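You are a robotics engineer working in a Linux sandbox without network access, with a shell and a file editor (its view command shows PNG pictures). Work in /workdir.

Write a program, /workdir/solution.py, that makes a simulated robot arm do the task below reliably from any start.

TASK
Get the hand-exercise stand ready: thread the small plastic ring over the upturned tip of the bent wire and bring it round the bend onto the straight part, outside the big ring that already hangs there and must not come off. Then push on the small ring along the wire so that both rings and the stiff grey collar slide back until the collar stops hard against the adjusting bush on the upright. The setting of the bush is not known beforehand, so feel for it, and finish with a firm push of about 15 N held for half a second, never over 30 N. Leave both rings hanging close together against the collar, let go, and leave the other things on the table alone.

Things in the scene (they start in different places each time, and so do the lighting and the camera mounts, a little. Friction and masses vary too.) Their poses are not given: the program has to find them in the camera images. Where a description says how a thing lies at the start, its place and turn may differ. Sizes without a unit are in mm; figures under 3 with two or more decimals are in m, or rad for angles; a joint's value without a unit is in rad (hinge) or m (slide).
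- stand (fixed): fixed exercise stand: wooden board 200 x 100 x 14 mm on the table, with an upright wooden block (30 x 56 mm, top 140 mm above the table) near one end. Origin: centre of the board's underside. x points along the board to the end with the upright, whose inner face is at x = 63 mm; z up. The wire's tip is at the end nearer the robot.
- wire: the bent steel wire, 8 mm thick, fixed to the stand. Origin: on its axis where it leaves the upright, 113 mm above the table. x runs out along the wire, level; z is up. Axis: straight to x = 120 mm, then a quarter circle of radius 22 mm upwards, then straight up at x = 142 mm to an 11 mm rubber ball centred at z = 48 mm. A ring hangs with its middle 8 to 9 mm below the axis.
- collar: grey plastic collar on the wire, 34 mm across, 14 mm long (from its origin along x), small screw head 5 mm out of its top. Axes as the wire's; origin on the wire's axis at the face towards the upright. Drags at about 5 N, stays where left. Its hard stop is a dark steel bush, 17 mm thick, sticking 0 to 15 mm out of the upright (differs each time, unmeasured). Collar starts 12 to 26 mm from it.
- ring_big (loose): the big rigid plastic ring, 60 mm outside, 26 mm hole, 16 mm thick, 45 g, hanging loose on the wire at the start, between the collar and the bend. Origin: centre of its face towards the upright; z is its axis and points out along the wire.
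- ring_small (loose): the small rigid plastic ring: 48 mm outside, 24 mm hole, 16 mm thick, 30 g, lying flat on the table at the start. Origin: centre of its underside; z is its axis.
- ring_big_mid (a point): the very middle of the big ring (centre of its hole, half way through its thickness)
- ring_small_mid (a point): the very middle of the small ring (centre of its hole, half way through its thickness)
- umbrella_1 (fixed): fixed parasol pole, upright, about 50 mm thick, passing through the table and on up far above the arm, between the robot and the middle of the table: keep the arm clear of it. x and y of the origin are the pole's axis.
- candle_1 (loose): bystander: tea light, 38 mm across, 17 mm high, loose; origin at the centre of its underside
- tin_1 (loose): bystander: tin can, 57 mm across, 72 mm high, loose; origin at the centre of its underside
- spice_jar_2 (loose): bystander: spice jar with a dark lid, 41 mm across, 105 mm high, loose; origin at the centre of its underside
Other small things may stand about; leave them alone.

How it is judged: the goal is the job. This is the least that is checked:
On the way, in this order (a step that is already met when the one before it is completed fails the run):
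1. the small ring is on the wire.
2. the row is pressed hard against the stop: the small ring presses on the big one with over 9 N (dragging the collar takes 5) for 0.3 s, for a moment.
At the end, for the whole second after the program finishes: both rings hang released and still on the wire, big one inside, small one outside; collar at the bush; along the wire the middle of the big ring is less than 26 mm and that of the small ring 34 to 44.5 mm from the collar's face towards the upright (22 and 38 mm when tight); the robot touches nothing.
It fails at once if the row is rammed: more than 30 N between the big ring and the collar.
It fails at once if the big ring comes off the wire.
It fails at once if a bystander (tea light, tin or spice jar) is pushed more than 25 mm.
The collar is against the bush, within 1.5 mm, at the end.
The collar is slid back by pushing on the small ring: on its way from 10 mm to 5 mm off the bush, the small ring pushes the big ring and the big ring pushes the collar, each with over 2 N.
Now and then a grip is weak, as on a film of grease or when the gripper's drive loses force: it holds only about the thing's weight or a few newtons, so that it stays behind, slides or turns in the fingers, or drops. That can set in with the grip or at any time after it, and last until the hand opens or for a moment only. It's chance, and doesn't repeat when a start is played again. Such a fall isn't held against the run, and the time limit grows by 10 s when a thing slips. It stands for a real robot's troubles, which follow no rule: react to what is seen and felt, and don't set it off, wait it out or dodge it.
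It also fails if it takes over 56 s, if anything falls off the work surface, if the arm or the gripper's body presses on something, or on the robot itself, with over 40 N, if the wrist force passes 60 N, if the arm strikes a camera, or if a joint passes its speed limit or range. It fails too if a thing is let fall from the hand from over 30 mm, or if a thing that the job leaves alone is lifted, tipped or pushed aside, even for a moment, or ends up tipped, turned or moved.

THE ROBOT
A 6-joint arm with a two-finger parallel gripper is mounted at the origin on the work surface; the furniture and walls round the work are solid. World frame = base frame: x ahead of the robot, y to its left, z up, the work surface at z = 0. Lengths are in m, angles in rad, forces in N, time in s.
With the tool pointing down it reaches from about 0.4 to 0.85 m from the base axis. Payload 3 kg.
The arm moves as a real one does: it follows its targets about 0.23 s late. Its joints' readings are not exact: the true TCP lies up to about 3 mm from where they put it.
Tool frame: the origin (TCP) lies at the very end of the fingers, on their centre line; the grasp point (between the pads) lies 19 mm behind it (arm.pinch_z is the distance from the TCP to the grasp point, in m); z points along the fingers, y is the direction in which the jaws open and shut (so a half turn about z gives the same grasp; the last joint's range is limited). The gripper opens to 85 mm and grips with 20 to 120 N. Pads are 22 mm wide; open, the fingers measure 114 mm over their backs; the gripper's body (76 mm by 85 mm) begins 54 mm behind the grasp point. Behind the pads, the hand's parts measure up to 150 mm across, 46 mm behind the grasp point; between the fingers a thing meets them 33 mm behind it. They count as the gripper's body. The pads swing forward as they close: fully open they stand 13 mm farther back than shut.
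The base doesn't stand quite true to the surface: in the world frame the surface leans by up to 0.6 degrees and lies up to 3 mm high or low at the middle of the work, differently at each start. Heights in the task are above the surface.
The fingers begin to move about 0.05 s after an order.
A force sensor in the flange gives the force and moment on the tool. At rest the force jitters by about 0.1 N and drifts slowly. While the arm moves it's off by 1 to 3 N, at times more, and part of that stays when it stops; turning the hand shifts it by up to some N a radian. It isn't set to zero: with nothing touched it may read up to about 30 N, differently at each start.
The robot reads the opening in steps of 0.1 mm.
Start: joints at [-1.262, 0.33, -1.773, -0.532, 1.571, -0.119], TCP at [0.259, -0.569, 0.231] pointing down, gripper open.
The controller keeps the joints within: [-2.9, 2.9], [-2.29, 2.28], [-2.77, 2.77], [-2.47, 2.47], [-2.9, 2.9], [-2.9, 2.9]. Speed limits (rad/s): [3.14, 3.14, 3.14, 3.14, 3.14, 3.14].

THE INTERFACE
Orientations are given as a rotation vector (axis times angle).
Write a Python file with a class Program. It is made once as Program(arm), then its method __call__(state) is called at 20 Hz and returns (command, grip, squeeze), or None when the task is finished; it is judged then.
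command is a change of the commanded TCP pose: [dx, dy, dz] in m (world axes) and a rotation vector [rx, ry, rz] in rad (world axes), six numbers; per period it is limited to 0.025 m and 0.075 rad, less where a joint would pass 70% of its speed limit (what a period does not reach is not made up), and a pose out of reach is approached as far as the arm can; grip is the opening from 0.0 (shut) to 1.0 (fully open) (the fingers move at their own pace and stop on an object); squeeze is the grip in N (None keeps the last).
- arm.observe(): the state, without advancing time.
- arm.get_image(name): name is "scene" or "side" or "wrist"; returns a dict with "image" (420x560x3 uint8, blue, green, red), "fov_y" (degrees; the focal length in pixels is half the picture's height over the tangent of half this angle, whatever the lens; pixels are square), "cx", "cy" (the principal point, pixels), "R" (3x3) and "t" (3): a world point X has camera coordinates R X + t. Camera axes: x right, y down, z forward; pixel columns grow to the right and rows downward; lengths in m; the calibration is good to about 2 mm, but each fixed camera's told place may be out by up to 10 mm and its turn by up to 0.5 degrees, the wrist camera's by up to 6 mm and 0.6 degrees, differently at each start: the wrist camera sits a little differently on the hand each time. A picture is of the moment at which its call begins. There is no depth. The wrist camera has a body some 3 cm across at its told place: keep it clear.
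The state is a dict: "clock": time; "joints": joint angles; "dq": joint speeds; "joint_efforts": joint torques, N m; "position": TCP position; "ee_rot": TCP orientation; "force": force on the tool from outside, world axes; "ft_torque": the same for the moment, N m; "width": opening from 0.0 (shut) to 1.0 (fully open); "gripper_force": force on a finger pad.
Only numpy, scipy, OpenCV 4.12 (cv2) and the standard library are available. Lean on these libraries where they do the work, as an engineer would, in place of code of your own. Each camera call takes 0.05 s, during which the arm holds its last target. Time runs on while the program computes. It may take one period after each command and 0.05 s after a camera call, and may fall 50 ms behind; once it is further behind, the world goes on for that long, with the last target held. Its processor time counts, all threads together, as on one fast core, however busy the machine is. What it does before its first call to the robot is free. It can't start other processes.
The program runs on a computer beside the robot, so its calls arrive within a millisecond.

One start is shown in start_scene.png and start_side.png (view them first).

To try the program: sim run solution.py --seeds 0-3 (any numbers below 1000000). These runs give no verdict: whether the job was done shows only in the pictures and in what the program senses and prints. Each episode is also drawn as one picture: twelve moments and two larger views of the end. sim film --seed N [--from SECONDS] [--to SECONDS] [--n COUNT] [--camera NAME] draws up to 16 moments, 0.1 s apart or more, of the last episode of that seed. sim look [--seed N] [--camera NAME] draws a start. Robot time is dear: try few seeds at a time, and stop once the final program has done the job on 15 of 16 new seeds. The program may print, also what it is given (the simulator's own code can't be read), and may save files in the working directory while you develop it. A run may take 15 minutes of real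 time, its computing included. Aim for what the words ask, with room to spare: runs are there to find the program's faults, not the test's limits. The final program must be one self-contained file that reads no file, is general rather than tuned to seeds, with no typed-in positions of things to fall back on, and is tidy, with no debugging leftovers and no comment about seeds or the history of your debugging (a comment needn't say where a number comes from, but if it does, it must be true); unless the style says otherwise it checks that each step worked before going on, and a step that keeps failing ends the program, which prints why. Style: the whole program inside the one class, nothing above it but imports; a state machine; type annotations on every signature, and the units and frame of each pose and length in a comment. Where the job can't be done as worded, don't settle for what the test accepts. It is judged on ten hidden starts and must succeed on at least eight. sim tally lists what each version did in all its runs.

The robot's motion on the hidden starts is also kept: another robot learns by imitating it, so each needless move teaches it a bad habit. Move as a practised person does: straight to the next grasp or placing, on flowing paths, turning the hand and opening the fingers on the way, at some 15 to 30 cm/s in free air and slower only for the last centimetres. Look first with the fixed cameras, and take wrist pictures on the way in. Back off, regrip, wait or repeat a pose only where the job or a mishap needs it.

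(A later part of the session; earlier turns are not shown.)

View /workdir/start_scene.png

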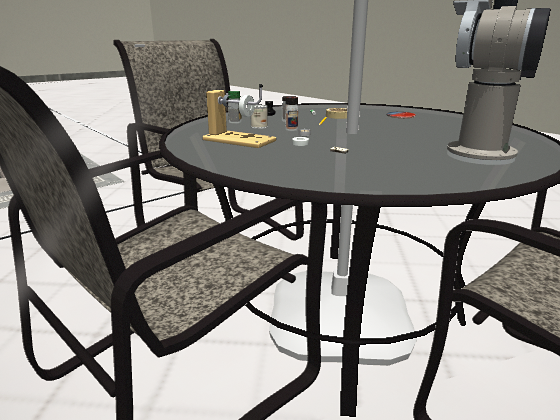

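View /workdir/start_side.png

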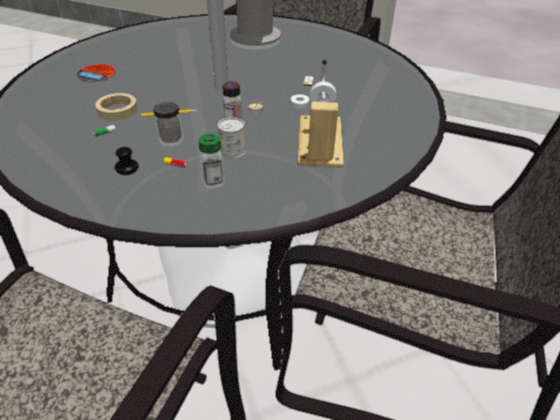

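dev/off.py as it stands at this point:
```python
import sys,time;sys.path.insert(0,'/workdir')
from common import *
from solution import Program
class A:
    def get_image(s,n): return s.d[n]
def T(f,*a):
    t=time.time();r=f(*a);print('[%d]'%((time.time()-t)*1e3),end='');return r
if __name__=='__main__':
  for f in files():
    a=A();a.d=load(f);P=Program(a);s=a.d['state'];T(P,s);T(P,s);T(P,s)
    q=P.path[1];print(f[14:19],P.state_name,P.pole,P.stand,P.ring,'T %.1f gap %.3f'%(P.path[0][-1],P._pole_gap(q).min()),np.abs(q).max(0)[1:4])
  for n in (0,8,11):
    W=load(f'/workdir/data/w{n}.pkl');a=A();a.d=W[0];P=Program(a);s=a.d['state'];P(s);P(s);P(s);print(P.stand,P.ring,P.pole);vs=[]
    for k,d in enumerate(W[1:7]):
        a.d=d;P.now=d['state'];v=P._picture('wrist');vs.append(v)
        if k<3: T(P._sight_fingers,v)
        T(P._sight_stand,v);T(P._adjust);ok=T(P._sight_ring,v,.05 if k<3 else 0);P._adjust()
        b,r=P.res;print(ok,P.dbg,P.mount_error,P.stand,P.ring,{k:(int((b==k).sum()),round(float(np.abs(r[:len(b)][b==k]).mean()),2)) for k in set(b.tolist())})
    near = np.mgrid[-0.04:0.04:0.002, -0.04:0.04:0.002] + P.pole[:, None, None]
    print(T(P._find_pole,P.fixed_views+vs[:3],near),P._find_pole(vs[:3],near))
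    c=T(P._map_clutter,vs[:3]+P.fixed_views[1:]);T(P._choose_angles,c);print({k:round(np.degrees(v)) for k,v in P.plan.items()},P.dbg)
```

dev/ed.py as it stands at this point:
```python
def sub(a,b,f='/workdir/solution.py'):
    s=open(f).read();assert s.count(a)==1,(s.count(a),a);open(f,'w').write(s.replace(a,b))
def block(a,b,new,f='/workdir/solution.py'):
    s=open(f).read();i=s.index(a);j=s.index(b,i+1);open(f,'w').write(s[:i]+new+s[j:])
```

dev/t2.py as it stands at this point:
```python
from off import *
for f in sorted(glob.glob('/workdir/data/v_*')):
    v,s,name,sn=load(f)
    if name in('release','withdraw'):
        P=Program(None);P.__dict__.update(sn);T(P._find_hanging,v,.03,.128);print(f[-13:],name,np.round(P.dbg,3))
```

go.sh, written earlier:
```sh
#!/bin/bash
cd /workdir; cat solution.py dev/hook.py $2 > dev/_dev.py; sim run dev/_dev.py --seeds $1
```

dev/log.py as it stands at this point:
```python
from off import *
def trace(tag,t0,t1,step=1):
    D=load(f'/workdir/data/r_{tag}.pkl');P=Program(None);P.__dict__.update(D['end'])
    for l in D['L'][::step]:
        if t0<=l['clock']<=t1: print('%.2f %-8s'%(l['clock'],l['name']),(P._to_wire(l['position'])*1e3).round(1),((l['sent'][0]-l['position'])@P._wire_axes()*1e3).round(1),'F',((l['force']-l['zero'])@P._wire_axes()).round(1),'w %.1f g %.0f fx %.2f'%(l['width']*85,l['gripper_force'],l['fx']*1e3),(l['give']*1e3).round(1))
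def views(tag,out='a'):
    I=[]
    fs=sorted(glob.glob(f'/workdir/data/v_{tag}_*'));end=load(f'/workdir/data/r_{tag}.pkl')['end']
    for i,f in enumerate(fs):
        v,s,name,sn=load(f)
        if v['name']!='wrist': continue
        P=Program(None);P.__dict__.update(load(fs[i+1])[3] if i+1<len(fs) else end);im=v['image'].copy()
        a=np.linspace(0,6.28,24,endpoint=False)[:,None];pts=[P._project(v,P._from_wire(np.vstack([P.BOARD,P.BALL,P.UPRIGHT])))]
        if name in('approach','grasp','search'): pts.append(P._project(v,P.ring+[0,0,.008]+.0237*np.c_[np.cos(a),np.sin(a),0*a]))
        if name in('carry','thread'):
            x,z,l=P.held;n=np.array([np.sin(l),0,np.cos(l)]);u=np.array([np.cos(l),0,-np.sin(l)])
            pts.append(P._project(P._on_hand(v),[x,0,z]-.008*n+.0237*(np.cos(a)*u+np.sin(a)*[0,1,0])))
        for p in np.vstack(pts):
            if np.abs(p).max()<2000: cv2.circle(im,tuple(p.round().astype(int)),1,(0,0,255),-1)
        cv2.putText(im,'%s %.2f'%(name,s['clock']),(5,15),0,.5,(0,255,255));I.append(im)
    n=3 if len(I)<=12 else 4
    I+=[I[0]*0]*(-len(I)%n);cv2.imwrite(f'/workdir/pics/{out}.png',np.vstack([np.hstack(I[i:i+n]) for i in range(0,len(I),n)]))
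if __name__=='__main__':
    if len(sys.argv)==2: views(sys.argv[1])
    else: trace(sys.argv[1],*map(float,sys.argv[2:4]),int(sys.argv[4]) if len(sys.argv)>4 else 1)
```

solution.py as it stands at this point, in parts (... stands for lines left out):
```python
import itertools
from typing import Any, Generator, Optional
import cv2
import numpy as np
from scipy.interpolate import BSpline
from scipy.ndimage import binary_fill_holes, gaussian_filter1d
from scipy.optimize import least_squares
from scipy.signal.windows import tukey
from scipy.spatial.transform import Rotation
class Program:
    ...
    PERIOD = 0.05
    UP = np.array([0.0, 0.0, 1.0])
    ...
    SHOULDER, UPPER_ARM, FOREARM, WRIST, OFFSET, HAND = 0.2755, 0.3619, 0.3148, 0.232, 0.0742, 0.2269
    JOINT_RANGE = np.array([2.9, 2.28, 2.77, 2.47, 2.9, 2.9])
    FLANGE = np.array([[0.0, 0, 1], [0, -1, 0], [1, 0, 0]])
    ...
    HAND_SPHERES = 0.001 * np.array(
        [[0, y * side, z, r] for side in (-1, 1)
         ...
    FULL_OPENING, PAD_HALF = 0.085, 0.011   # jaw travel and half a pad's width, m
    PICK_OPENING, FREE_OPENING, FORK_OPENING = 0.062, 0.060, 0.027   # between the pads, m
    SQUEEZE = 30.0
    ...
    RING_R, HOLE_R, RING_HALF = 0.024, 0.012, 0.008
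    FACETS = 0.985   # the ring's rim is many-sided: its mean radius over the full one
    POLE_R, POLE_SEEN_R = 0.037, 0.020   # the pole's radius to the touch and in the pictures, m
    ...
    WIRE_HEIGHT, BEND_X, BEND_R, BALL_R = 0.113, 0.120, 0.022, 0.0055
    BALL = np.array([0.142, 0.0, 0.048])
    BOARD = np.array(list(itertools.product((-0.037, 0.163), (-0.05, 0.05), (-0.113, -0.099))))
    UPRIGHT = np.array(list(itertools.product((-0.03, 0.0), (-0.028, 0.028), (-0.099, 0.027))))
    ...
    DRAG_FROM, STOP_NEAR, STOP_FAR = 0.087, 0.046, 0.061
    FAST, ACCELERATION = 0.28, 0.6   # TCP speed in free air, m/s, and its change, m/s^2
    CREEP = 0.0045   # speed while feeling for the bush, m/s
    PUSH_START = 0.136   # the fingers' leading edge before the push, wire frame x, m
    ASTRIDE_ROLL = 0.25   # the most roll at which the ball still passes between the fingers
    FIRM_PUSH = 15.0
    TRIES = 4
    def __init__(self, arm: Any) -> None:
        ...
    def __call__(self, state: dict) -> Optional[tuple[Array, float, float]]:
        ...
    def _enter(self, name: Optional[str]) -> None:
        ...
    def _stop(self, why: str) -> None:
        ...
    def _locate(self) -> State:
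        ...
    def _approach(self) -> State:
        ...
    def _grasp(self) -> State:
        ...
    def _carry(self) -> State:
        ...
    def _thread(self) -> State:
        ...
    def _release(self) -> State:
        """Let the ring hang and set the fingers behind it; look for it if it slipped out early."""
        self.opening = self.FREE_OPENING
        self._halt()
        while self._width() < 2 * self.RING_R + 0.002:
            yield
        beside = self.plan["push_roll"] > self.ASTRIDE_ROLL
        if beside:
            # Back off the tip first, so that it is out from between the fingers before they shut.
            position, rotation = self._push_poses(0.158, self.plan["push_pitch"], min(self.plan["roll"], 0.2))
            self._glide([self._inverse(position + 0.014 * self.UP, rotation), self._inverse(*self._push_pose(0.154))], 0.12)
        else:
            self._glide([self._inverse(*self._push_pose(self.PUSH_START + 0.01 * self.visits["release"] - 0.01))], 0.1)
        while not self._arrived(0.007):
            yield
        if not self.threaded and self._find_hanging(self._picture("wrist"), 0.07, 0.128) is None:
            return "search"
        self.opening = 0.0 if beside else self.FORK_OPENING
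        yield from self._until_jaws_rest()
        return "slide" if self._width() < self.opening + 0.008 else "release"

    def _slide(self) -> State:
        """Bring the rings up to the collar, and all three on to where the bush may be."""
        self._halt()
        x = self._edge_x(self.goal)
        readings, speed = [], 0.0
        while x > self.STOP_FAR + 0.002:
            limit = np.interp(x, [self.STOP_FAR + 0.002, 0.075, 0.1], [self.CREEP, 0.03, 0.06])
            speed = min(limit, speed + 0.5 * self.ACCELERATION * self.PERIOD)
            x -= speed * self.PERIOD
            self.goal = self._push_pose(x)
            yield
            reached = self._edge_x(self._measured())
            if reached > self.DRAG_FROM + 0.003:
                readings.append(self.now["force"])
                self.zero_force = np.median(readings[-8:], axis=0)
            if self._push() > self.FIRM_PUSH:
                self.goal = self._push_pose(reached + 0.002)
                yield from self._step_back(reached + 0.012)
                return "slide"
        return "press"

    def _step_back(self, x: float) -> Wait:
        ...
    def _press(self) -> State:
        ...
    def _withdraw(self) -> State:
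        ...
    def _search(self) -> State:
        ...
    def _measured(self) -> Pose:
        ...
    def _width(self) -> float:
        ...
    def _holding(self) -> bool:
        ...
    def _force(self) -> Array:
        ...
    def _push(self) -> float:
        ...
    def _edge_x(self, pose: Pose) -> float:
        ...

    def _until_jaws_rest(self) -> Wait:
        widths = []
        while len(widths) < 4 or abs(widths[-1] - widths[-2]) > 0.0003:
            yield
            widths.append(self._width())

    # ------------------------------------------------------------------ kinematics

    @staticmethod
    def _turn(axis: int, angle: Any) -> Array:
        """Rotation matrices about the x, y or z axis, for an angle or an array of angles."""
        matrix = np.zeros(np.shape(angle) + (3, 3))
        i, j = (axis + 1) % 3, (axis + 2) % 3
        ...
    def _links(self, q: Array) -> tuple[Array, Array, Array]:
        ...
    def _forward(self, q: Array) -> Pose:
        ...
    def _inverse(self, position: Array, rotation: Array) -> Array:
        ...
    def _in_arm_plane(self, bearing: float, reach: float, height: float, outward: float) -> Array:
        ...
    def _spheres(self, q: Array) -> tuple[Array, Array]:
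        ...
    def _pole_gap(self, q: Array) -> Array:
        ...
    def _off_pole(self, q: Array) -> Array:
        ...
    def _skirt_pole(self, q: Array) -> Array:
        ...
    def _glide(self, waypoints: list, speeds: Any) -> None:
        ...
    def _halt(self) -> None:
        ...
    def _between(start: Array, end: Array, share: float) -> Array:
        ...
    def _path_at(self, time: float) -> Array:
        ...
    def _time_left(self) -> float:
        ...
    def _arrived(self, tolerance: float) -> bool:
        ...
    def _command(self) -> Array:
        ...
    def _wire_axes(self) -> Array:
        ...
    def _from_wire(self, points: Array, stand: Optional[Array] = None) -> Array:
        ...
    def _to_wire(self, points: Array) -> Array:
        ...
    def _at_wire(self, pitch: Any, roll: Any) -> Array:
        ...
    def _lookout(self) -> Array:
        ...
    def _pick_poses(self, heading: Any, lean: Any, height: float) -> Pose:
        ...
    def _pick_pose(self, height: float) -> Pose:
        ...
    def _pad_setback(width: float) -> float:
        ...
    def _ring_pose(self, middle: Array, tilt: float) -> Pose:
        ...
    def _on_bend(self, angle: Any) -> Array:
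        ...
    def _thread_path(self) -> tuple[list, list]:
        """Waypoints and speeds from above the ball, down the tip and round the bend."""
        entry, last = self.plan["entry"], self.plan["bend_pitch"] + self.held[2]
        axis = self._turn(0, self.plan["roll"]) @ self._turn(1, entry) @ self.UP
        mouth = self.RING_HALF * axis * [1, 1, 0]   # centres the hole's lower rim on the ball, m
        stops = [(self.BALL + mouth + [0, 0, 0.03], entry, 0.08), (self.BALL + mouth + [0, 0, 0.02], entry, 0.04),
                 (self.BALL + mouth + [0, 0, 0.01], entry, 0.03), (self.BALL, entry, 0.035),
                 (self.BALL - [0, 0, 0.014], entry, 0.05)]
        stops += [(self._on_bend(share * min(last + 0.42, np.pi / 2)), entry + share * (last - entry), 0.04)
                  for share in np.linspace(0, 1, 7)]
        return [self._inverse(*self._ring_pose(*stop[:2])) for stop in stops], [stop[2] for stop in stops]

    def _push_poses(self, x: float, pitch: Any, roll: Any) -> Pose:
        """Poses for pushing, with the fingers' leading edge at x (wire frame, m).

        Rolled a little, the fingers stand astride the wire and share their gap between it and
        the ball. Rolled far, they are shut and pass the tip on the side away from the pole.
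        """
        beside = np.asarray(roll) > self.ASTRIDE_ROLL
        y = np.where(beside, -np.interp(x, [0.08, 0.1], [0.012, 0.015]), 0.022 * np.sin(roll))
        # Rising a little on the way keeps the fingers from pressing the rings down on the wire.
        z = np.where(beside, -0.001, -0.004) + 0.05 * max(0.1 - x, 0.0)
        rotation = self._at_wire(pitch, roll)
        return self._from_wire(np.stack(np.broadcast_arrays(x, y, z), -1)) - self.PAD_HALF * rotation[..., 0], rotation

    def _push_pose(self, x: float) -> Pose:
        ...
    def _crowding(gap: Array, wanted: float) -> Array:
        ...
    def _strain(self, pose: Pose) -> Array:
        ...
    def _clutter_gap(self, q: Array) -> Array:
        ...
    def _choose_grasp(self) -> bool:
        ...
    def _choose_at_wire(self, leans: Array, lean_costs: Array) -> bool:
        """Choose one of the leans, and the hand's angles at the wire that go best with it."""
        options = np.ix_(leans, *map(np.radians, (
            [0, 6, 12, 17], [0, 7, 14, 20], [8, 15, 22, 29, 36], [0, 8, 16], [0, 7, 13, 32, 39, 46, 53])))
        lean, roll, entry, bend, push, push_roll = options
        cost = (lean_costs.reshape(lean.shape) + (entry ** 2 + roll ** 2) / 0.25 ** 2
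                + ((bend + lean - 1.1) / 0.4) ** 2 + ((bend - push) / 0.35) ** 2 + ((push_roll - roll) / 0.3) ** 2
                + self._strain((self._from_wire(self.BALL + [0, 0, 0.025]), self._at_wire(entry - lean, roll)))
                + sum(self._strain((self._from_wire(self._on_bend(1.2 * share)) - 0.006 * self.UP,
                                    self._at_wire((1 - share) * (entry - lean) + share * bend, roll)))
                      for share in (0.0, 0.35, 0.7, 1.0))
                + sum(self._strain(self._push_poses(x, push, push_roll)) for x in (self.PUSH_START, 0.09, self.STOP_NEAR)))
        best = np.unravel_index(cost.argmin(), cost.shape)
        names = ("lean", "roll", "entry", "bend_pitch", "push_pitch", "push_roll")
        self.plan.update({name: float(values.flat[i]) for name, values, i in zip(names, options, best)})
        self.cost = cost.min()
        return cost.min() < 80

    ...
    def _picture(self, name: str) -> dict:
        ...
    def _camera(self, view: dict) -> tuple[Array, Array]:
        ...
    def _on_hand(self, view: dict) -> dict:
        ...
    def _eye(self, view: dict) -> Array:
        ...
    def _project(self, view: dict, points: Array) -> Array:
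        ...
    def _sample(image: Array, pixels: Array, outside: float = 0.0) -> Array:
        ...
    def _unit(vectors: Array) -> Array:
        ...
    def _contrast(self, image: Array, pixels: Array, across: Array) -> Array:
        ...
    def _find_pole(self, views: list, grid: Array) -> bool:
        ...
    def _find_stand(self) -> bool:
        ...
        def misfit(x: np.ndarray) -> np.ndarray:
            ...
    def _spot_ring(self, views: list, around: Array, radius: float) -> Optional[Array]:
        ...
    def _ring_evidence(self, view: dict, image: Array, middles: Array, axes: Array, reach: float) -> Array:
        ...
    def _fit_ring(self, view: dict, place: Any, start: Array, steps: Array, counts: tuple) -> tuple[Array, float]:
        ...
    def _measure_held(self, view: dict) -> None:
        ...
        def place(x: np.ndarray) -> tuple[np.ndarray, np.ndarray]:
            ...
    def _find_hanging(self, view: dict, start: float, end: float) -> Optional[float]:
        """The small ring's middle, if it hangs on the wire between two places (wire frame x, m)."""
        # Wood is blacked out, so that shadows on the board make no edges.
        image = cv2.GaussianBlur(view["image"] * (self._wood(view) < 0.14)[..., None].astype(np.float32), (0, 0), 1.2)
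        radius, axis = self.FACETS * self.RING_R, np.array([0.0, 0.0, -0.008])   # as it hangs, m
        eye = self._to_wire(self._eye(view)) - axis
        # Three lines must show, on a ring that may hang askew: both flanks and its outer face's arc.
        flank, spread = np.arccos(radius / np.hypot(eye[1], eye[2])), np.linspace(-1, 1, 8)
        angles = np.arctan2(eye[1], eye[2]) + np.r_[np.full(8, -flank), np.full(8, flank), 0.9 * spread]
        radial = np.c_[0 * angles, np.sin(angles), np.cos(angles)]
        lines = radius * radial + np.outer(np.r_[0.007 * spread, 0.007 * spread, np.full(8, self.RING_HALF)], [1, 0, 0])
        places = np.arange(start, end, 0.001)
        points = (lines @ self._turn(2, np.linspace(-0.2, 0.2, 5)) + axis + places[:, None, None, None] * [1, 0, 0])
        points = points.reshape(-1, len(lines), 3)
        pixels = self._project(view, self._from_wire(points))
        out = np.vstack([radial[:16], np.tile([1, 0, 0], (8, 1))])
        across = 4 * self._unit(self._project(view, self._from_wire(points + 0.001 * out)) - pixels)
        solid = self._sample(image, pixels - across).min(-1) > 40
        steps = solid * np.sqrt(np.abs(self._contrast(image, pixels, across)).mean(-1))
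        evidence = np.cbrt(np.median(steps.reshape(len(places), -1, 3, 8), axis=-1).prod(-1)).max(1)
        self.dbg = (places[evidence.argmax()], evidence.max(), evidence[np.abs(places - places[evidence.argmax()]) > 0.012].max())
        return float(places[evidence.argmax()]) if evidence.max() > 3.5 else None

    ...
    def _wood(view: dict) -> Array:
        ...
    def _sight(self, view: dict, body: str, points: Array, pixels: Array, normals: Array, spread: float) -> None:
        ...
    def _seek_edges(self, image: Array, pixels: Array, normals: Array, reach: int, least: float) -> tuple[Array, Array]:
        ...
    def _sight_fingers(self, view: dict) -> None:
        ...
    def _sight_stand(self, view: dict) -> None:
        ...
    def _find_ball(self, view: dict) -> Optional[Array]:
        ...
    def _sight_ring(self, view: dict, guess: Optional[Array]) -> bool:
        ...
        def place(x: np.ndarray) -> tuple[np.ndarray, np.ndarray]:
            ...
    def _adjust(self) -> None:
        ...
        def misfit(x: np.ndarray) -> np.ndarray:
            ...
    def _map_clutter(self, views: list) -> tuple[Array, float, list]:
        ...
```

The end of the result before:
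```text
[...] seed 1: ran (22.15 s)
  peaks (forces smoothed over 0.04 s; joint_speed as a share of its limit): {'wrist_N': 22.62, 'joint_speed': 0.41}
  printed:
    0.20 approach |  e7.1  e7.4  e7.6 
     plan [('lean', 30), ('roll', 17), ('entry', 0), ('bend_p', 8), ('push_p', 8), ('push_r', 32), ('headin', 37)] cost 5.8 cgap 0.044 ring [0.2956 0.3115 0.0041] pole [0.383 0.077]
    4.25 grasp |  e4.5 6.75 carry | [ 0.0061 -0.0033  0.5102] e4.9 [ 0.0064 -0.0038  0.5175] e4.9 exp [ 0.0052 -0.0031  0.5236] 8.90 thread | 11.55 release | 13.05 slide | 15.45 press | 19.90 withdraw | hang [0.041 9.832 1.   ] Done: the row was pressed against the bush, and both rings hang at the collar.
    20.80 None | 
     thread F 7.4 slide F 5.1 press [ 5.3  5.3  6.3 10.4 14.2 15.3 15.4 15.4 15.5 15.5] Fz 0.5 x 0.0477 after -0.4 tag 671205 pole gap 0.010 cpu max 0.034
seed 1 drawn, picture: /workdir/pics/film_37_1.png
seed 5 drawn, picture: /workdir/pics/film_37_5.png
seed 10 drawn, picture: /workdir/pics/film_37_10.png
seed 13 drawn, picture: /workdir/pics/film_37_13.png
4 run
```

```bash
cd /workdir/dev; cat > ends.py <<'E'
from off import *
import os
I=[]
for f in sorted(glob.glob('/workdir/data/r_*'),key=os.path.getmtime)[-int(sys.argv[1]):]:
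    tag=f[-10:-4];v=load(sorted(glob.glob(f'/workdir/data/v_{tag}_*'))[-1])[0];im=v['image'][:330,90:470].copy();cv2.putText(im,tag,(5,15),0,.5,(0,255,255));I.append(im)
    L=load(f)['L'];k=min(L[20:],key=lambda l:l['gap']);c=min(L,key=lambda l:l['cg']);print(tag,'gap %.3f at %.2f %s'%(k['gap'],k['clock'],k['name']),'clutter %.3f at %.2f %s'%(c['cg'],c['clock'],c['name']))
I+=[I[0]*0]*(-len(I)%4);cv2.imwrite('/workdir/pics/b.png',np.vstack([np.hstack(I[i:i+4]) for i in range(0,len(I),4)]))
E
python3 ends.py 4; python3 log.py 507371; python3 log.py 507371 14 20 6;python3 log.py 685331 14 20 6; cd ..; sim film --seed 10 --from 9.6 --to 15 --n 16 --camera wrist
```

View /workdir/pics/b.png

View /workdir/pics/a.png

View /workdir/pics/part_3_10.png

```text
671205 gap 0.010 at 12.00 release clutter 0.041 at 8.80 carry
685331 gap 0.014 at 10.85 release clutter 0.029 at 6.70 carry
507371 gap 0.020 at 20.55 withdraw clutter 0.013 at 7.25 carry
271851 gap 0.003 at 11.25 release clutter 0.031 at 8.20 carry
14.25 slide    [ 75.8 -10.3  -1.7] [-2.3  0.5  0.5] F [10.2 -5.3 -1.1] w -0.0 g 5 fx 65.22 [0. 0. 0.]
14.55 press    [ 74.3 -10.3  -1.7] [-1.   0.4  0.5] F [11.2 -5.5 -1.5] w -0.0 g 6 fx 63.71 [0. 0. 0.]
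14.85 press    [ 73.6 -10.3  -1.7] [-1.1  0.4  0.5] F [10.6 -5.7 -1.9] w -0.0 g 6 fx 63.08 [0. 0. 0.]
15.15 press    [ 72.9 -10.2  -1.7] [-1.2  0.4  0.5] F [10.3 -5.7 -2.2] w -0.0 g 6 fx 62.36 [0. 0. 0.]
15.45 press    [ 72.1 -10.2  -1.6] [-1.1  0.4  0.5] F [10.6 -5.6 -2.1] w -0.0 g 6 fx 61.61 [0. 0. 0.]
15.75 press    [ 71.4 -10.2  -1.6] [-1.2  0.4  0.5] F [10.6 -5.2 -2.1] w -0.0 g 6 fx 60.87 [0. 0. 0.]
16.05 press    [ 70.7 -10.2  -1.6] [-1.1  0.4  0.5] F [11.  -4.9 -2.2] w -0.0 g 6 fx 60.13 [0. 0. 0.]
16.35 press    [ 70.  -10.2  -1.6] [-1.2  0.4  0.5] F [10.6 -4.9 -2.6] w -0.0 g 5 fx 59.46 [0. 0. 0.]
16.65 press    [ 69.3 -10.2  -1.5] [-1.2  0.4  0.6] F [10.5 -5.3 -2.5] w -0.0 g 5 fx 58.72 [0. 0. 0.]
16.95 press    [ 68.5 -10.2  -1.5] [-1.2  0.4  0.6] F [10.5 -5.2 -1.7] w -0.0 g 6 fx 57.96 [0. 0. 0.]
17.25 press    [ 67.8 -10.2  -1.5] [-1.1  0.4  0.6] F [10.9 -5.6 -2.1] w -0.0 g 6 fx 57.27 [0. 0. 0.]
17.55 press    [ 67.1 -10.2  -1.4] [-1.1  0.4  0.6] F [11.1 -5.4 -3. ] w -0.0 g 6 fx 56.60 [0. 0. 0.]
17.85 press    [ 66.5 -10.2  -1.4] [-1.2  0.4  0.6] F [10.7 -5.8 -3. ] w -0.0 g 6 fx 55.94 [0. 0. 0.]
18.15 press    [ 65.8 -10.2  -1.4] [-1.1  0.4  0.6] F [11.2 -5.5 -2.9] w -0.0 g 6 fx 55.25 [0. 0. 0.]
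18.45 press    [ 65.1 -10.2  -1.4] [-1.2  0.4  0.6] F [11.  -5.8 -2.3] w -0.0 g 6 fx 54.59 [0. 0. 0.]
18.75 press    [ 64.5 -10.2  -1.3] [-1.1  0.4  0.6] F [11.2 -5.7 -3. ] w -0.0 g 6 fx 53.92 [0. 0. 0.]
19.05 press    [ 63.7 -10.3  -1.3] [-1.1  0.5  0.6] F [10.9 -5.2 -2. ] w -0.0 g 5 fx 53.18 [0. 0. 0.]
19.35 press    [ 63.  -10.3  -1.3] [-1.1  0.5  0.6] F [10.8 -5.6 -2. ] w -0.0 g 5 fx 52.48 [0. 0. 0.]
19.65 press    [ 62.5 -10.3  -1.4] [-0.5  0.5  0.7] F [15.3 -5.6 -1.1] w -0.0 g 8 fx 51.95 [0. 0. 0.]
19.95 press    [ 62.5 -10.3  -1.4] [-0.4  0.5  0.7] F [15.4 -5.4 -0.8] w -0.0 g 8 fx 51.92 [0. 0. 0.]
14.25 slide    [ 75.5 -10.   -1.2] [-2.  -0.4 -0.5] F [ 2.2 -1.1  2.6] w -0.0 g 2 fx 64.92 [0. 0. 0.]
14.55 press    [ 73.6 -10.   -1.2] [-1.4 -0.3 -0.4] F [ 5.1 -1.   3.2] w -0.0 g 3 fx 63.03 [0. 0. 0.]
14.85 press    [ 72.5 -10.1  -1.3] [-1.2 -0.3 -0.3] F [ 9.  -1.5  4.8] w -0.0 g 4 fx 62.00 [0. 0. 0.]
15.15 press    [ 71.6 -10.1  -1.3] [-1.3 -0.3 -0.2] F [ 8.9 -1.5  4.3] w -0.0 g 4 fx 61.05 [0. 0. 0.]
15.45 press    [ 70.6 -10.1  -1.3] [-1.4 -0.3 -0.2] F [ 8.4 -1.4  3.4] w -0.0 g 4 fx 60.08 [0. 0. 0.]
15.75 press    [ 69.5 -10.1  -1.2] [-1.4 -0.3 -0.2] F [ 8.6 -1.3  3.5] w -0.0 g 4 fx 58.95 [0. 0. 0.]
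16.05 press    [ 68.3 -10.   -1.2] [-1.4 -0.4 -0.2] F [ 8.2 -1.3  3.1] w -0.0 g 4 fx 57.81 [0. 0. 0.]
16.35 press    [ 67.2 -10.   -1.2] [-1.5 -0.4 -0.2] F [ 8.1 -0.5  2.9] w -0.0 g 4 fx 56.71 [0. 0. 0.]
16.65 press    [ 66.1 -10.   -1.2] [-1.6 -0.4 -0.1] F [ 7.5 -1.4  3.3] w -0.0 g 4 fx 55.52 [0. 0. 0.]
16.95 press    [ 64.9 -10.   -1.1] [-1.4 -0.4 -0.1] F [ 8.6 -1.2  3.3] w -0.0 g 4 fx 54.34 [0. 0. 0.]
17.25 press    [ 63.9 -10.   -1.1] [-1.6 -0.4 -0. ] F [ 8.1 -1.5  2.9] w -0.0 g 4 fx 53.33 [0. 0. 0.]
17.55 press    [ 62.8 -10.   -1.1] [-1.5 -0.4  0. ] F [ 8.6 -1.5  2.1] w -0.0 g 4 fx 52.22 [0. 0. 0.]
17.85 press    [ 61.7 -10.   -1.1] [-1.6 -0.4  0. ] F [ 8.6 -1.4  1.3] w -0.0 g 4 fx 51.16 [0. 0. 0.]
18.15 press    [ 60.5 -10.1  -1. ] [-1.7 -0.3  0.1] F [ 7.7 -0.2  1.5] w -0.0 g 4 fx 49.98 [0. 0. 0.]
18.45 press    [ 59.3 -10.1  -1. ] [-1.7 -0.3  0.1] F [ 7.6 -1.   1.7] w -0.0 g 4 fx 48.78 [0. 0. 0.]
18.75 press    [ 58.1 -10.1  -1. ] [-1.7 -0.3  0.2] F [ 7.6 -0.7  1.3] w -0.0 g 4 fx 47.52 [0. 0. 0.]
19.05 press    [ 56.8 -10.1  -1. ] [-1.7 -0.3  0.2] F [ 7.8 -0.9  1.4] w -0.0 g 4 fx 46.28 [0. 0. 0.]
19.35 press    [ 55.8 -10.1  -1.1] [-1.  -0.3  0.3] F [13.3 -0.8  3.7] w -0.0 g 7 fx 45.25 [0. 0. 0.]
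19.65 press    [ 55.7 -10.   -1.2] [-0.1 -0.3  0.4] F [17.1 -0.6  5.5] w -0.0 g 9 fx 45.13 [0. 0. 0.]
19.95 press    [ 55.7 -10.1  -1.2] [ 0.2 -0.3  0.4] F [17.  -0.3  5.6] w -0.0 g 9 fx 45.13 [0. 0. 0.]
picture: /workdir/pics/part_3_10.png
```

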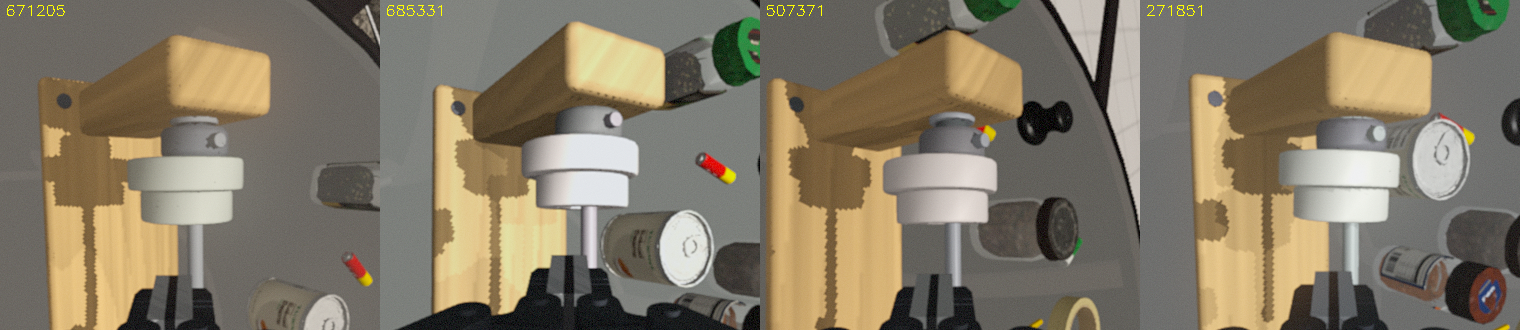

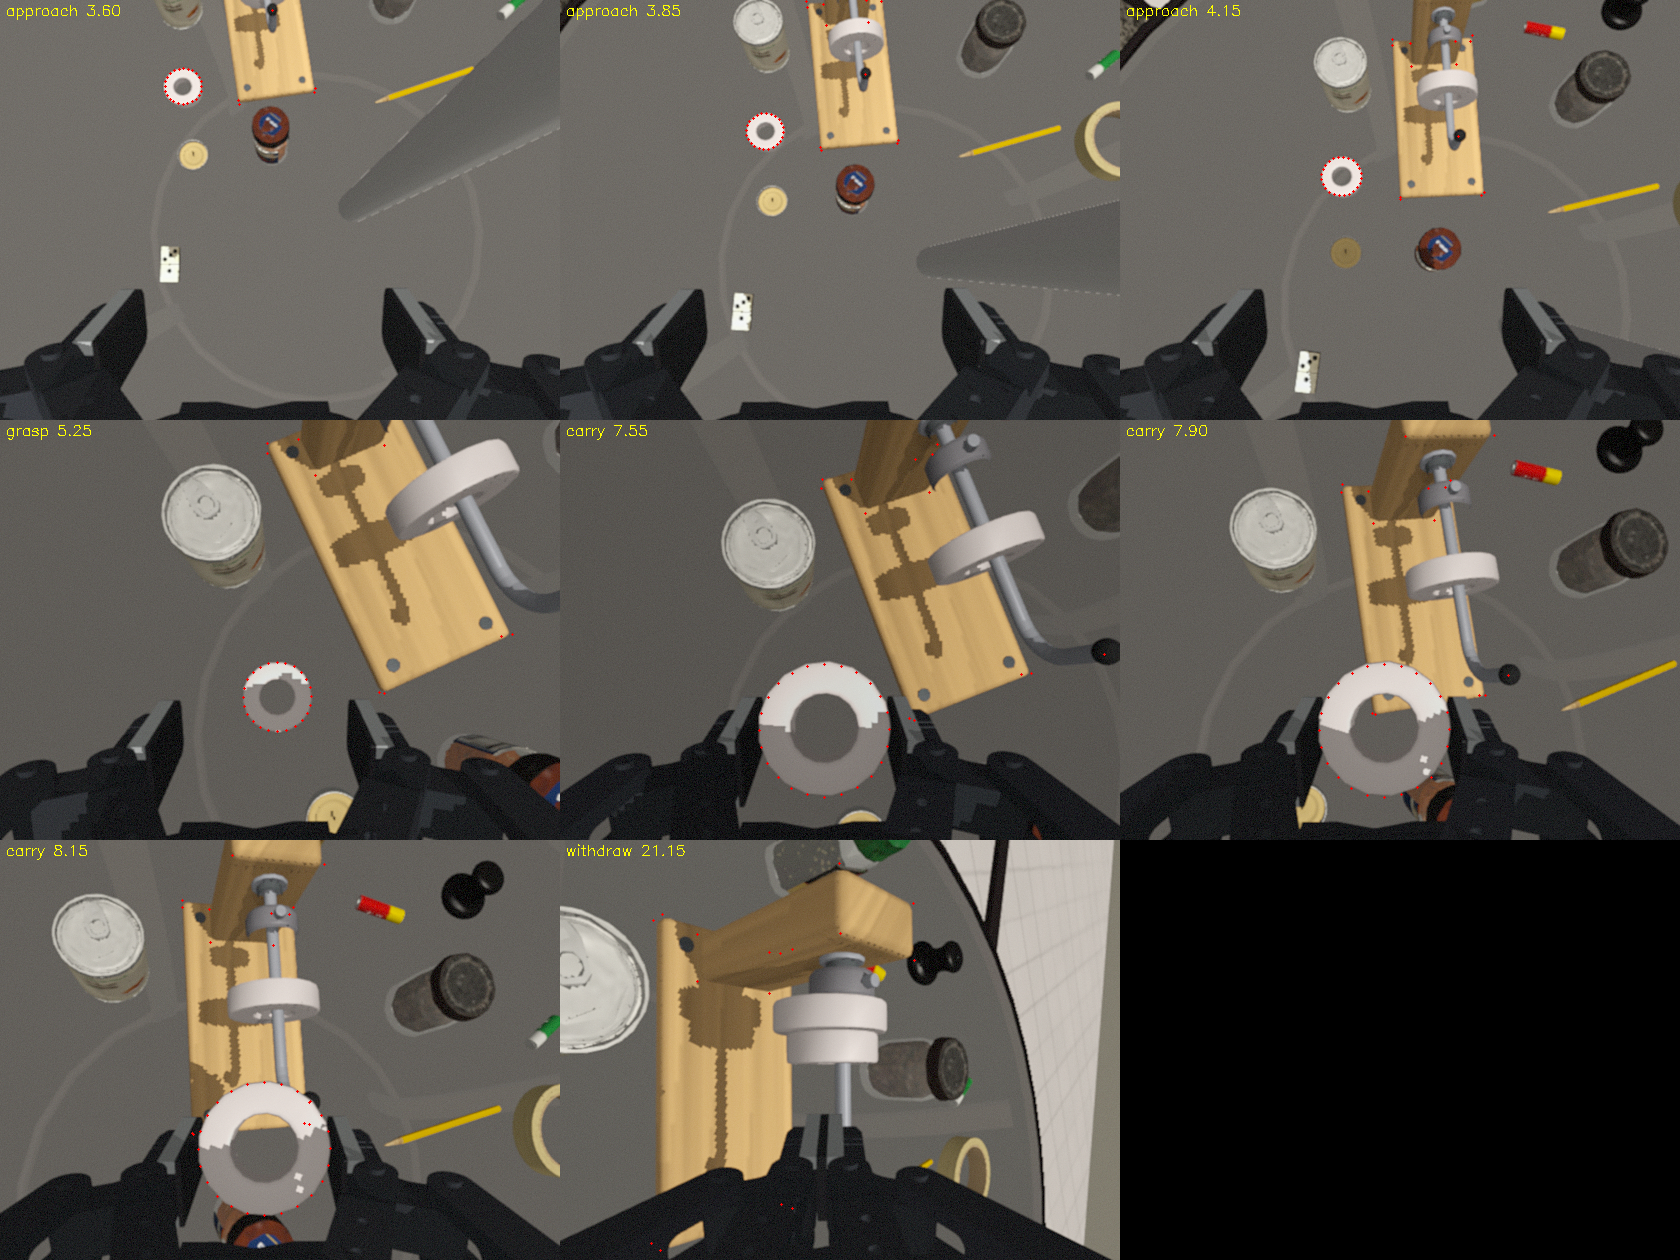

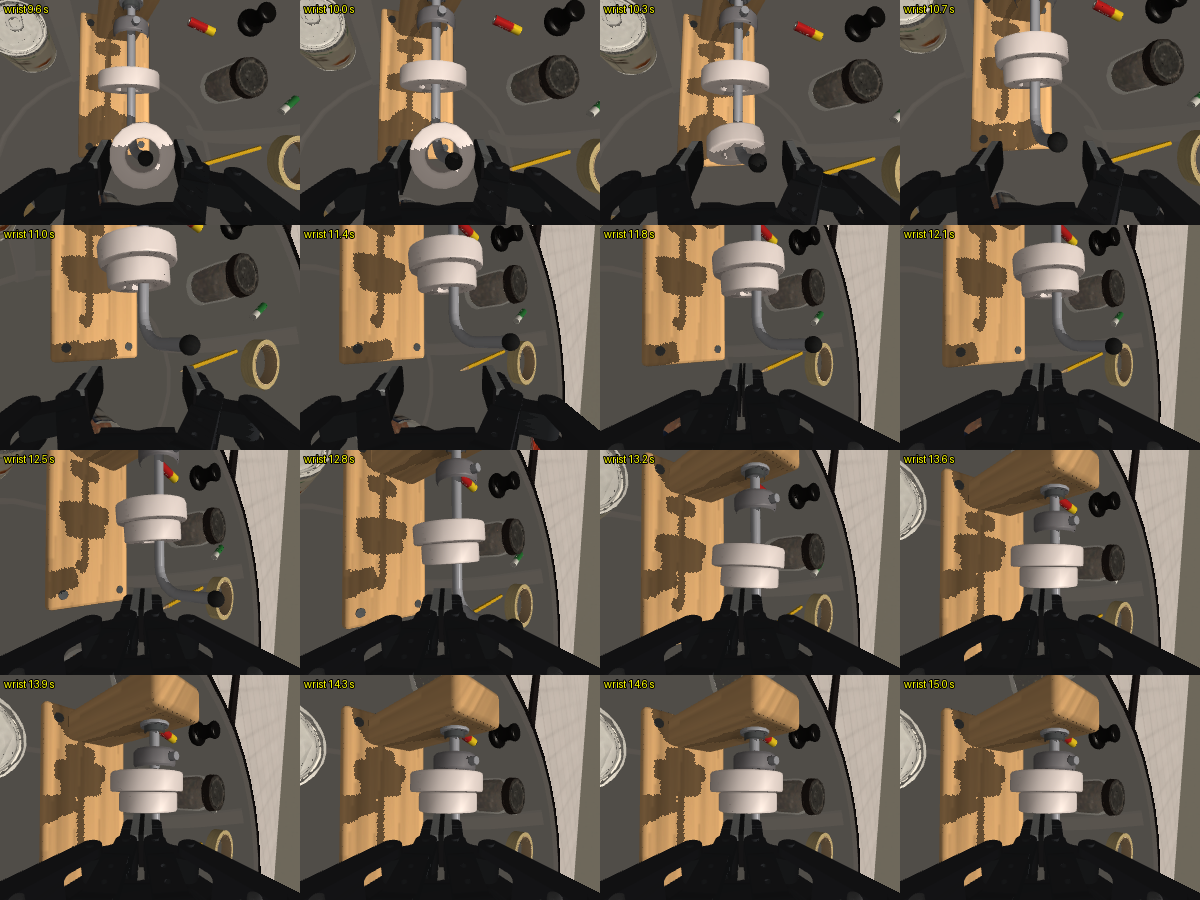

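```bash
cd /workdir/dev; python3 - <<'E'
from ed import *
sub("-np.interp(x, [0.08, 0.1], [0.012, 0.015])","-0.017")
sub("np.where(beside, -0.001, -0.004)","np.where(beside, -0.002, -0.004)")
block('''        beside = self.plan["push_roll"] >''',"    def _slide",'''        plan = self.plan
        beside = plan["push_roll"] > self.ASTRIDE_ROLL
        if beside:
            # Back off the tip first, so that it is out from between the fingers before they shut.
            position, rotation = self._push_poses(0.158, plan["bend_pitch"], min(plan["roll"], self.ASTRIDE_ROLL))
            way = [(position + 0.012 * self.UP, rotation),
                   self._push_poses(0.157, plan["bend_pitch"], 0.85 * plan["push_roll"]), self._push_pose(0.153)]
        else:
            way = [self._push_pose(self.PUSH_START + 0.01 * (self.visits["release"] > 1))]
        self._glide([self._inverse(*pose) for pose in way], 0.12)
        closed = 0.0 if beside else self.FORK_OPENING
        while not self._arrived(0.007):
            if beside and self.threaded and self._edge_x(self._measured()) > 0.151:
                self.opening = closed
            yield
        if not self.threaded and self._find_hanging(self._picture("wrist"), 0.06, 0.128) is None:
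            return "search"
        self.opening = closed
        yield from self._until_jaws_rest()
        return "slide" if self._width() < closed + 0.008 else "release"

''')
block("        widths = []\n","    # ------------------------------------------------------------------ kinematics",'''        """Wait until the fingers have closed to the ordered opening, or stopped on something."""
        widths = [self._width()]
        while widths[-1] > self.opening + 0.005 and (len(widths) < 5 or widths[-2] - widths[-1] > 0.0003):
            yield
            widths.append(self._width())

''')
sub('''                + sum(self._strain(self._push_poses(x''','''                + (push_roll > self.ASTRIDE_ROLL) * (1.0 + sum(self._strain(self._push_poses(0.155, bend, share * push_roll))
                                                               for share in (0.5, 0.85)))
                + sum(self._strain(self._push_poses(x''')
sub("share * min(last + 0.42, np.pi / 2)","share * np.clip(last + 0.42, 0.42, np.pi / 2)")
sub('''        points = (lines @ self._turn(2, np.linspace(-0.2, 0.2, 5)) + axis + places[:, None, None, None] * [1, 0, 0])
        points = points.reshape(-1, len(lines), 3)
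''','''        askew = np.concatenate([lines @ self._turn(2, np.linspace(-0.16, 0.16, 3)) + axis + [0, swing, 0]
                                for swing in (-0.0025, 0.0, 0.0025)])
        points = (askew + places[:, None, None, None] * [1, 0, 0]).reshape(-1, len(lines), 3)
''')
E
python3 t2.py; ./go.sh 13,20-26; python3 ends.py 8
```

View /workdir/pics/b.png

```text
[12]271851_09.pkl withdraw [ 0.039 10.392  1.737]
[11]507371_09.pkl withdraw [ 0.046 10.358  4.511]
[10]671205_09.pkl withdraw [0.041 9.822 2.286]
[10]685331_09.pkl withdraw [0.039 9.98  1.797]
seed 13: ran (21.3 s)
  peaks (forces smoothed over 0.04 s; joint_speed as a share of its limit): {'wrist_N': 14.06, 'joint_speed': 0.41}
  printed:
    0.20 approach |  e7.0  e7.3  e7.6 
     plan [('lean', 0), ('roll', 0), ('entry', 20), ('bend_p', 22), ('push_p', 16), ('push_r', 32), ('headin', 33)] cost 11.4 cgap 0.045 ring [0.378  0.3576 0.0046] pole [0.381 0.077]
    4.30 grasp |  e4.6 6.40 carry | [ 0.0009 -0.0061 -0.0106] e4.8 [ 0.0008 -0.006  -0.0154] e4.8 exp [ 0.     -0.0058  0.    ] 8.30 thread | 10.35 release | 11.60 slide | 14.00 press | 19.05 withdraw | hang [ 0.041 10.424  1.369] Done: the row was pressed against the bush, and both rings hang at the collar.
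    19.95 None | 
     thread F 1.2 slide F 6.1 press [ 5.9  5.4  8.9 11.3 13.7 14.1 14.4 14.2 14.3 14.3] Fz 0.7 x 0.0447 after -1.0 tag 271851 pole gap 0.018 cpu max 0.033
seed 20: stopped at 8.24 s: the arm or the gripper's body pressed on something with over 40 N (arm forearm on umbrella_1_c0) (8.24 s)
  peaks (forces smoothed over 0.04 s; joint_speed as a share of its limit): {'wrist_N': 21.94, 'joint_speed': 0.41}
  printed:
    0.20 approach |  e6.6  e6.7  e6.8 
     plan [('lean', 20), ('roll', 17), ('entry', 0), ('bend_p', 22), ('push_p', 16), ('push_r', 32), ('headin', 76)] cost 5.7 cgap 0.015 ring [0.427  0.3083 0.006 ] pole [0.412 0.024]
    4.15 grasp |  e6.8 6.80 carry | 
seed 21: ran (19.4 s)
  peaks (forces smoothed over 0.04 s; joint_speed as a share of its limit): {'wrist_N': 15.99, 'joint_speed': 0.41}
  printed:
    0.20 approach |  e7.4  e7.5  e7.8 
     plan [('lean', 0), ('roll', 0), ('entry', 0), ('bend_p', 36), ('push_p', 16), ('push_r', 0), ('headin', 25)] cost 4.8 cgap 0.007 ring [0.4153 0.2919 0.0033] pole [0.383 0.077]
    4.35 grasp |  e6.6 6.45 carry | [ 0.0013 -0.0066 -0.0202] e5.2 [ 0.0014 -0.0067 -0.0154] e5.2 exp [-0.0001 -0.006   0.    ] 8.00 thread | 10.60 release | 11.80 slide | 13.90 press | 17.15 withdraw | hang [ 0.047 13.06   0.   ] Done: the row was pressed against the bush, and both rings hang at the collar.
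    18.05 None | 
     thread F 2.0 slide F 6.5 press [ 4.2  4.   4.3  8.9 13.8 15.8 15.6 15.9 15.6 15.7] Fz 1.0 x 0.0529 after -1.5 tag 559478 pole gap 0.020 cpu max 0.038
seed 22: ran (19.7 s)
  peaks (forces smoothed over 0.04 s; joint_speed as a share of its limit): {'wrist_N': 15.96, 'joint_speed': 0.41}
  printed:
    0.20 approach |  e6.8  e6.8  e7.0 
     plan [('lean', 0), ('roll', 0), ('entry', 0), ('bend_p', 29), ('push_p', 16), ('push_r', 0), ('headin', 23)] cost 4.5 cgap 0.010 ring [0.4309 0.2795 0.0014] pole [0.382 0.078]
    4.30 grasp |  e6.2 6.50 carry | [ 0.0021 -0.007  -0.0144] e4.6 [ 0.0021 -0.0069 -0.0138] e4.6 exp [ 0.0001 -0.0061  0.    ] 8.00 thread | 10.50 release | 11.45 slide | 13.55 press | 17.45 withdraw | hang [ 0.044 13.054  0.   ] Done: the row was pressed against the bush, and both rings hang at the collar.
    18.35 None | 
     thread F 1.8 slide F 6.2 press [ 4.4  4.7  5.3 10.4 14.9 15.3 15.5 15.6 15.5 15.5] Fz 1.2 x 0.0502 after -0.6 tag 503402 pole gap 0.018 cpu max 0.040
seed 23: ran (18.75 s)
  peaks (forces smoothed over 0.04 s; joint_speed as a share of its limit): {'wrist_N': 15.85, 'joint_speed': 0.41}
  printed:
    0.20 approach |  e5.8  e5.1  e4.9 
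     plan [('lean', -20), ('roll', 0), ('entry', 0), ('bend_p', 36), ('push_p', 16), ('push_r', 0), ('headin', 2)] cost 30.1 cgap -0.012 ring [0.4757 0.2991 0.0047] pole [0.382 0.065]
    4.35 grasp |  e5.2 6.50 carry | [-0.0009 -0.0046 -0.3011] e5.3 [-0.0024 -0.0042 -0.5365] e5.1 exp [-0.0034 -0.0034 -0.3491] 8.05 thread | 10.15 release | 11.30 slide | 13.40 press | 16.50 withdraw | hang [ 0.048 12.116  0.   ] Done: the row was pressed against the bush, and both rings hang at the collar.
    17.40 None | 
     thread F 7.4 slide F 6.6 press [ 4.4  4.9  7.4 11.4 15.1 15.9 15.7 15.8 15.8 16. ] Fz 0.8 x 0.0539 after -1.1 tag 350745 pole gap 0.020 cpu max 0.031
seed 24: ran (20.0 s)
  peaks (forces smoothed over 0.04 s; joint_speed as a share of its limit): {'wrist_N': 18.85, 'joint_speed': 0.41}
  printed:
    0.20 approach |  e7.2  e7.2  e7.3 
     plan [('lean', 10), ('roll', 0), ('entry', 0), ('bend_p', 29), ('push_p', 16), ('push_r', 0), ('headin', 19)] cost 1.7 cgap 0.048 ring [0.4104 0.2251 0.0039] pole [0.379 0.075]
    4.15 grasp |  e5.7 6.35 carry | [ 0.0023 -0.0053  0.1553] e3.5 [ 0.0023 -0.0053  0.1592] e3.5 exp [ 0.0012 -0.0042  0.1745] 8.15 thread | 10.80 release | 11.75 slide | 13.85 press | 17.75 withdraw | hang [ 0.045 13.656  0.   ] Done: the row was pressed against the bush, and both rings hang at the collar.
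    18.65 None | 
     thread F 2.1 slide F 6.4 press [ 5.4  4.5  4.6  8.8 14.8 17.7 17.6 17.8 17.7 17.8] Fz 3.6 x 0.0499 after -1.3 tag 513039 pole gap 0.017 cpu max 0.029
seed 25: ran (21.6 s)
  peaks (forces smoothed over 0.04 s; joint_speed as a share of its limit): {'wrist_N': 14.79, 'joint_speed': 0.41}
  printed:
    0.20 approach |  e7.0  e7.0  e7.1 
     plan [('lean', 0), ('roll', 12), ('entry', 7), ('bend_p', 15), ('push_p', 8), ('push_r', 32), ('headin', 29)] cost 8.7 cgap 0.016 ring [0.4431 0.3549 0.0036] pole [0.373 0.064]
    4.45 grasp |  e7.2 6.65 carry | [-0.0001 -0.005  -0.0226] e5.1 [-0.0001 -0.0051 -0.023 ] e5.1 exp [-0.0002 -0.0059  0.    ] 8.45 thread | 10.40 release | 11.65 slide | 14.05 press | 19.35 withdraw | hang [0.04  9.522 0.849] Done: the row was pressed against the bush, and both rings hang at the collar.
    20.25 None | 
     thread F 1.5 slide F 0.8 press [ 5.   8.7 12.  12.9 13.5 13.8 14.1 14.3 14.5 14.7] Fz 1.5 x 0.0440 after -0.8 tag 457124 pole gap 0.016 cpu max 0.027
seed 26: ran (18.95 s)
  peaks (forces smoothed over 0.04 s; joint_speed as a share of its limit): {'wrist_N': 17.01, 'joint_speed': 0.41}
  printed:
    0.20 approach |  e5.9  e6.3  e6.6 
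     plan [('lean', 10), ('roll', 6), ('entry', 7), ('bend_p', 22), ('push_p', 16), ('push_r', 7), ('headin', 91)] cost 6.7 cgap 0.017 ring [0.4182 0.3586 0.0072] pole [0.381 0.076]
    4.25 grasp |  e5.3 6.95 carry | [ 0.0003 -0.0012  0.1573] e4.9 [ 0.0004 -0.0012  0.1622] e4.9 exp [ 0.0007 -0.0042  0.1745] 8.75 thread | 11.05 release | 11.85 slide | 13.95 press | 16.70 withdraw | hang [ 0.05  13.433  0.   ] Done: the row was pressed against the bush, and both rings hang at the collar.
    17.60 None | 
     thread F 1.3 slide F 6.4 press [ 4.6  5.4  5.8 10.4 14.5 15.7 15.6 15.4 15.6 15.5] Fz 3.1 x 0.0549 after -1.1 tag 424641 pole gap 0.019 cpu max 0.039
seed 13 drawn, picture: /workdir/pics/film_45_13.png
seed 20 drawn, picture: /workdir/pics/film_45_20.png
seed 21 drawn, picture: /workdir/pics/film_45_21.png
seed 22 drawn, picture: /workdir/pics/film_45_22.png
seed 23 drawn, picture: /workdir/pics/film_45_23.png
seed 24 drawn, picture: /workdir/pics/film_45_24.png
seed 25 drawn, picture: /workdir/pics/film_45_25.png
seed 26 drawn, picture: /workdir/pics/film_45_26.png
8 run
397606 gap 0.056 at 3.50 approach clutter 0.015 at 6.30 grasp
559478 gap 0.020 at 7.65 carry clutter 0.008 at 6.85 carry
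271851 gap 0.018 at 19.30 withdraw clutter 0.031 at 8.20 carry
503402 gap 0.018 at 7.40 carry clutter 0.009 at 5.95 grasp
350745 gap 0.020 at 7.30 carry clutter -0.017 at 7.05 carry
513039 gap 0.017 at 7.70 carry clutter 0.030 at 8.05 carry
457124 gap 0.016 at 7.95 carry clutter 0.012 at 7.05 carry
424641 gap 0.019 at 16.55 press clutter 0.014 at 7.65 carry
```

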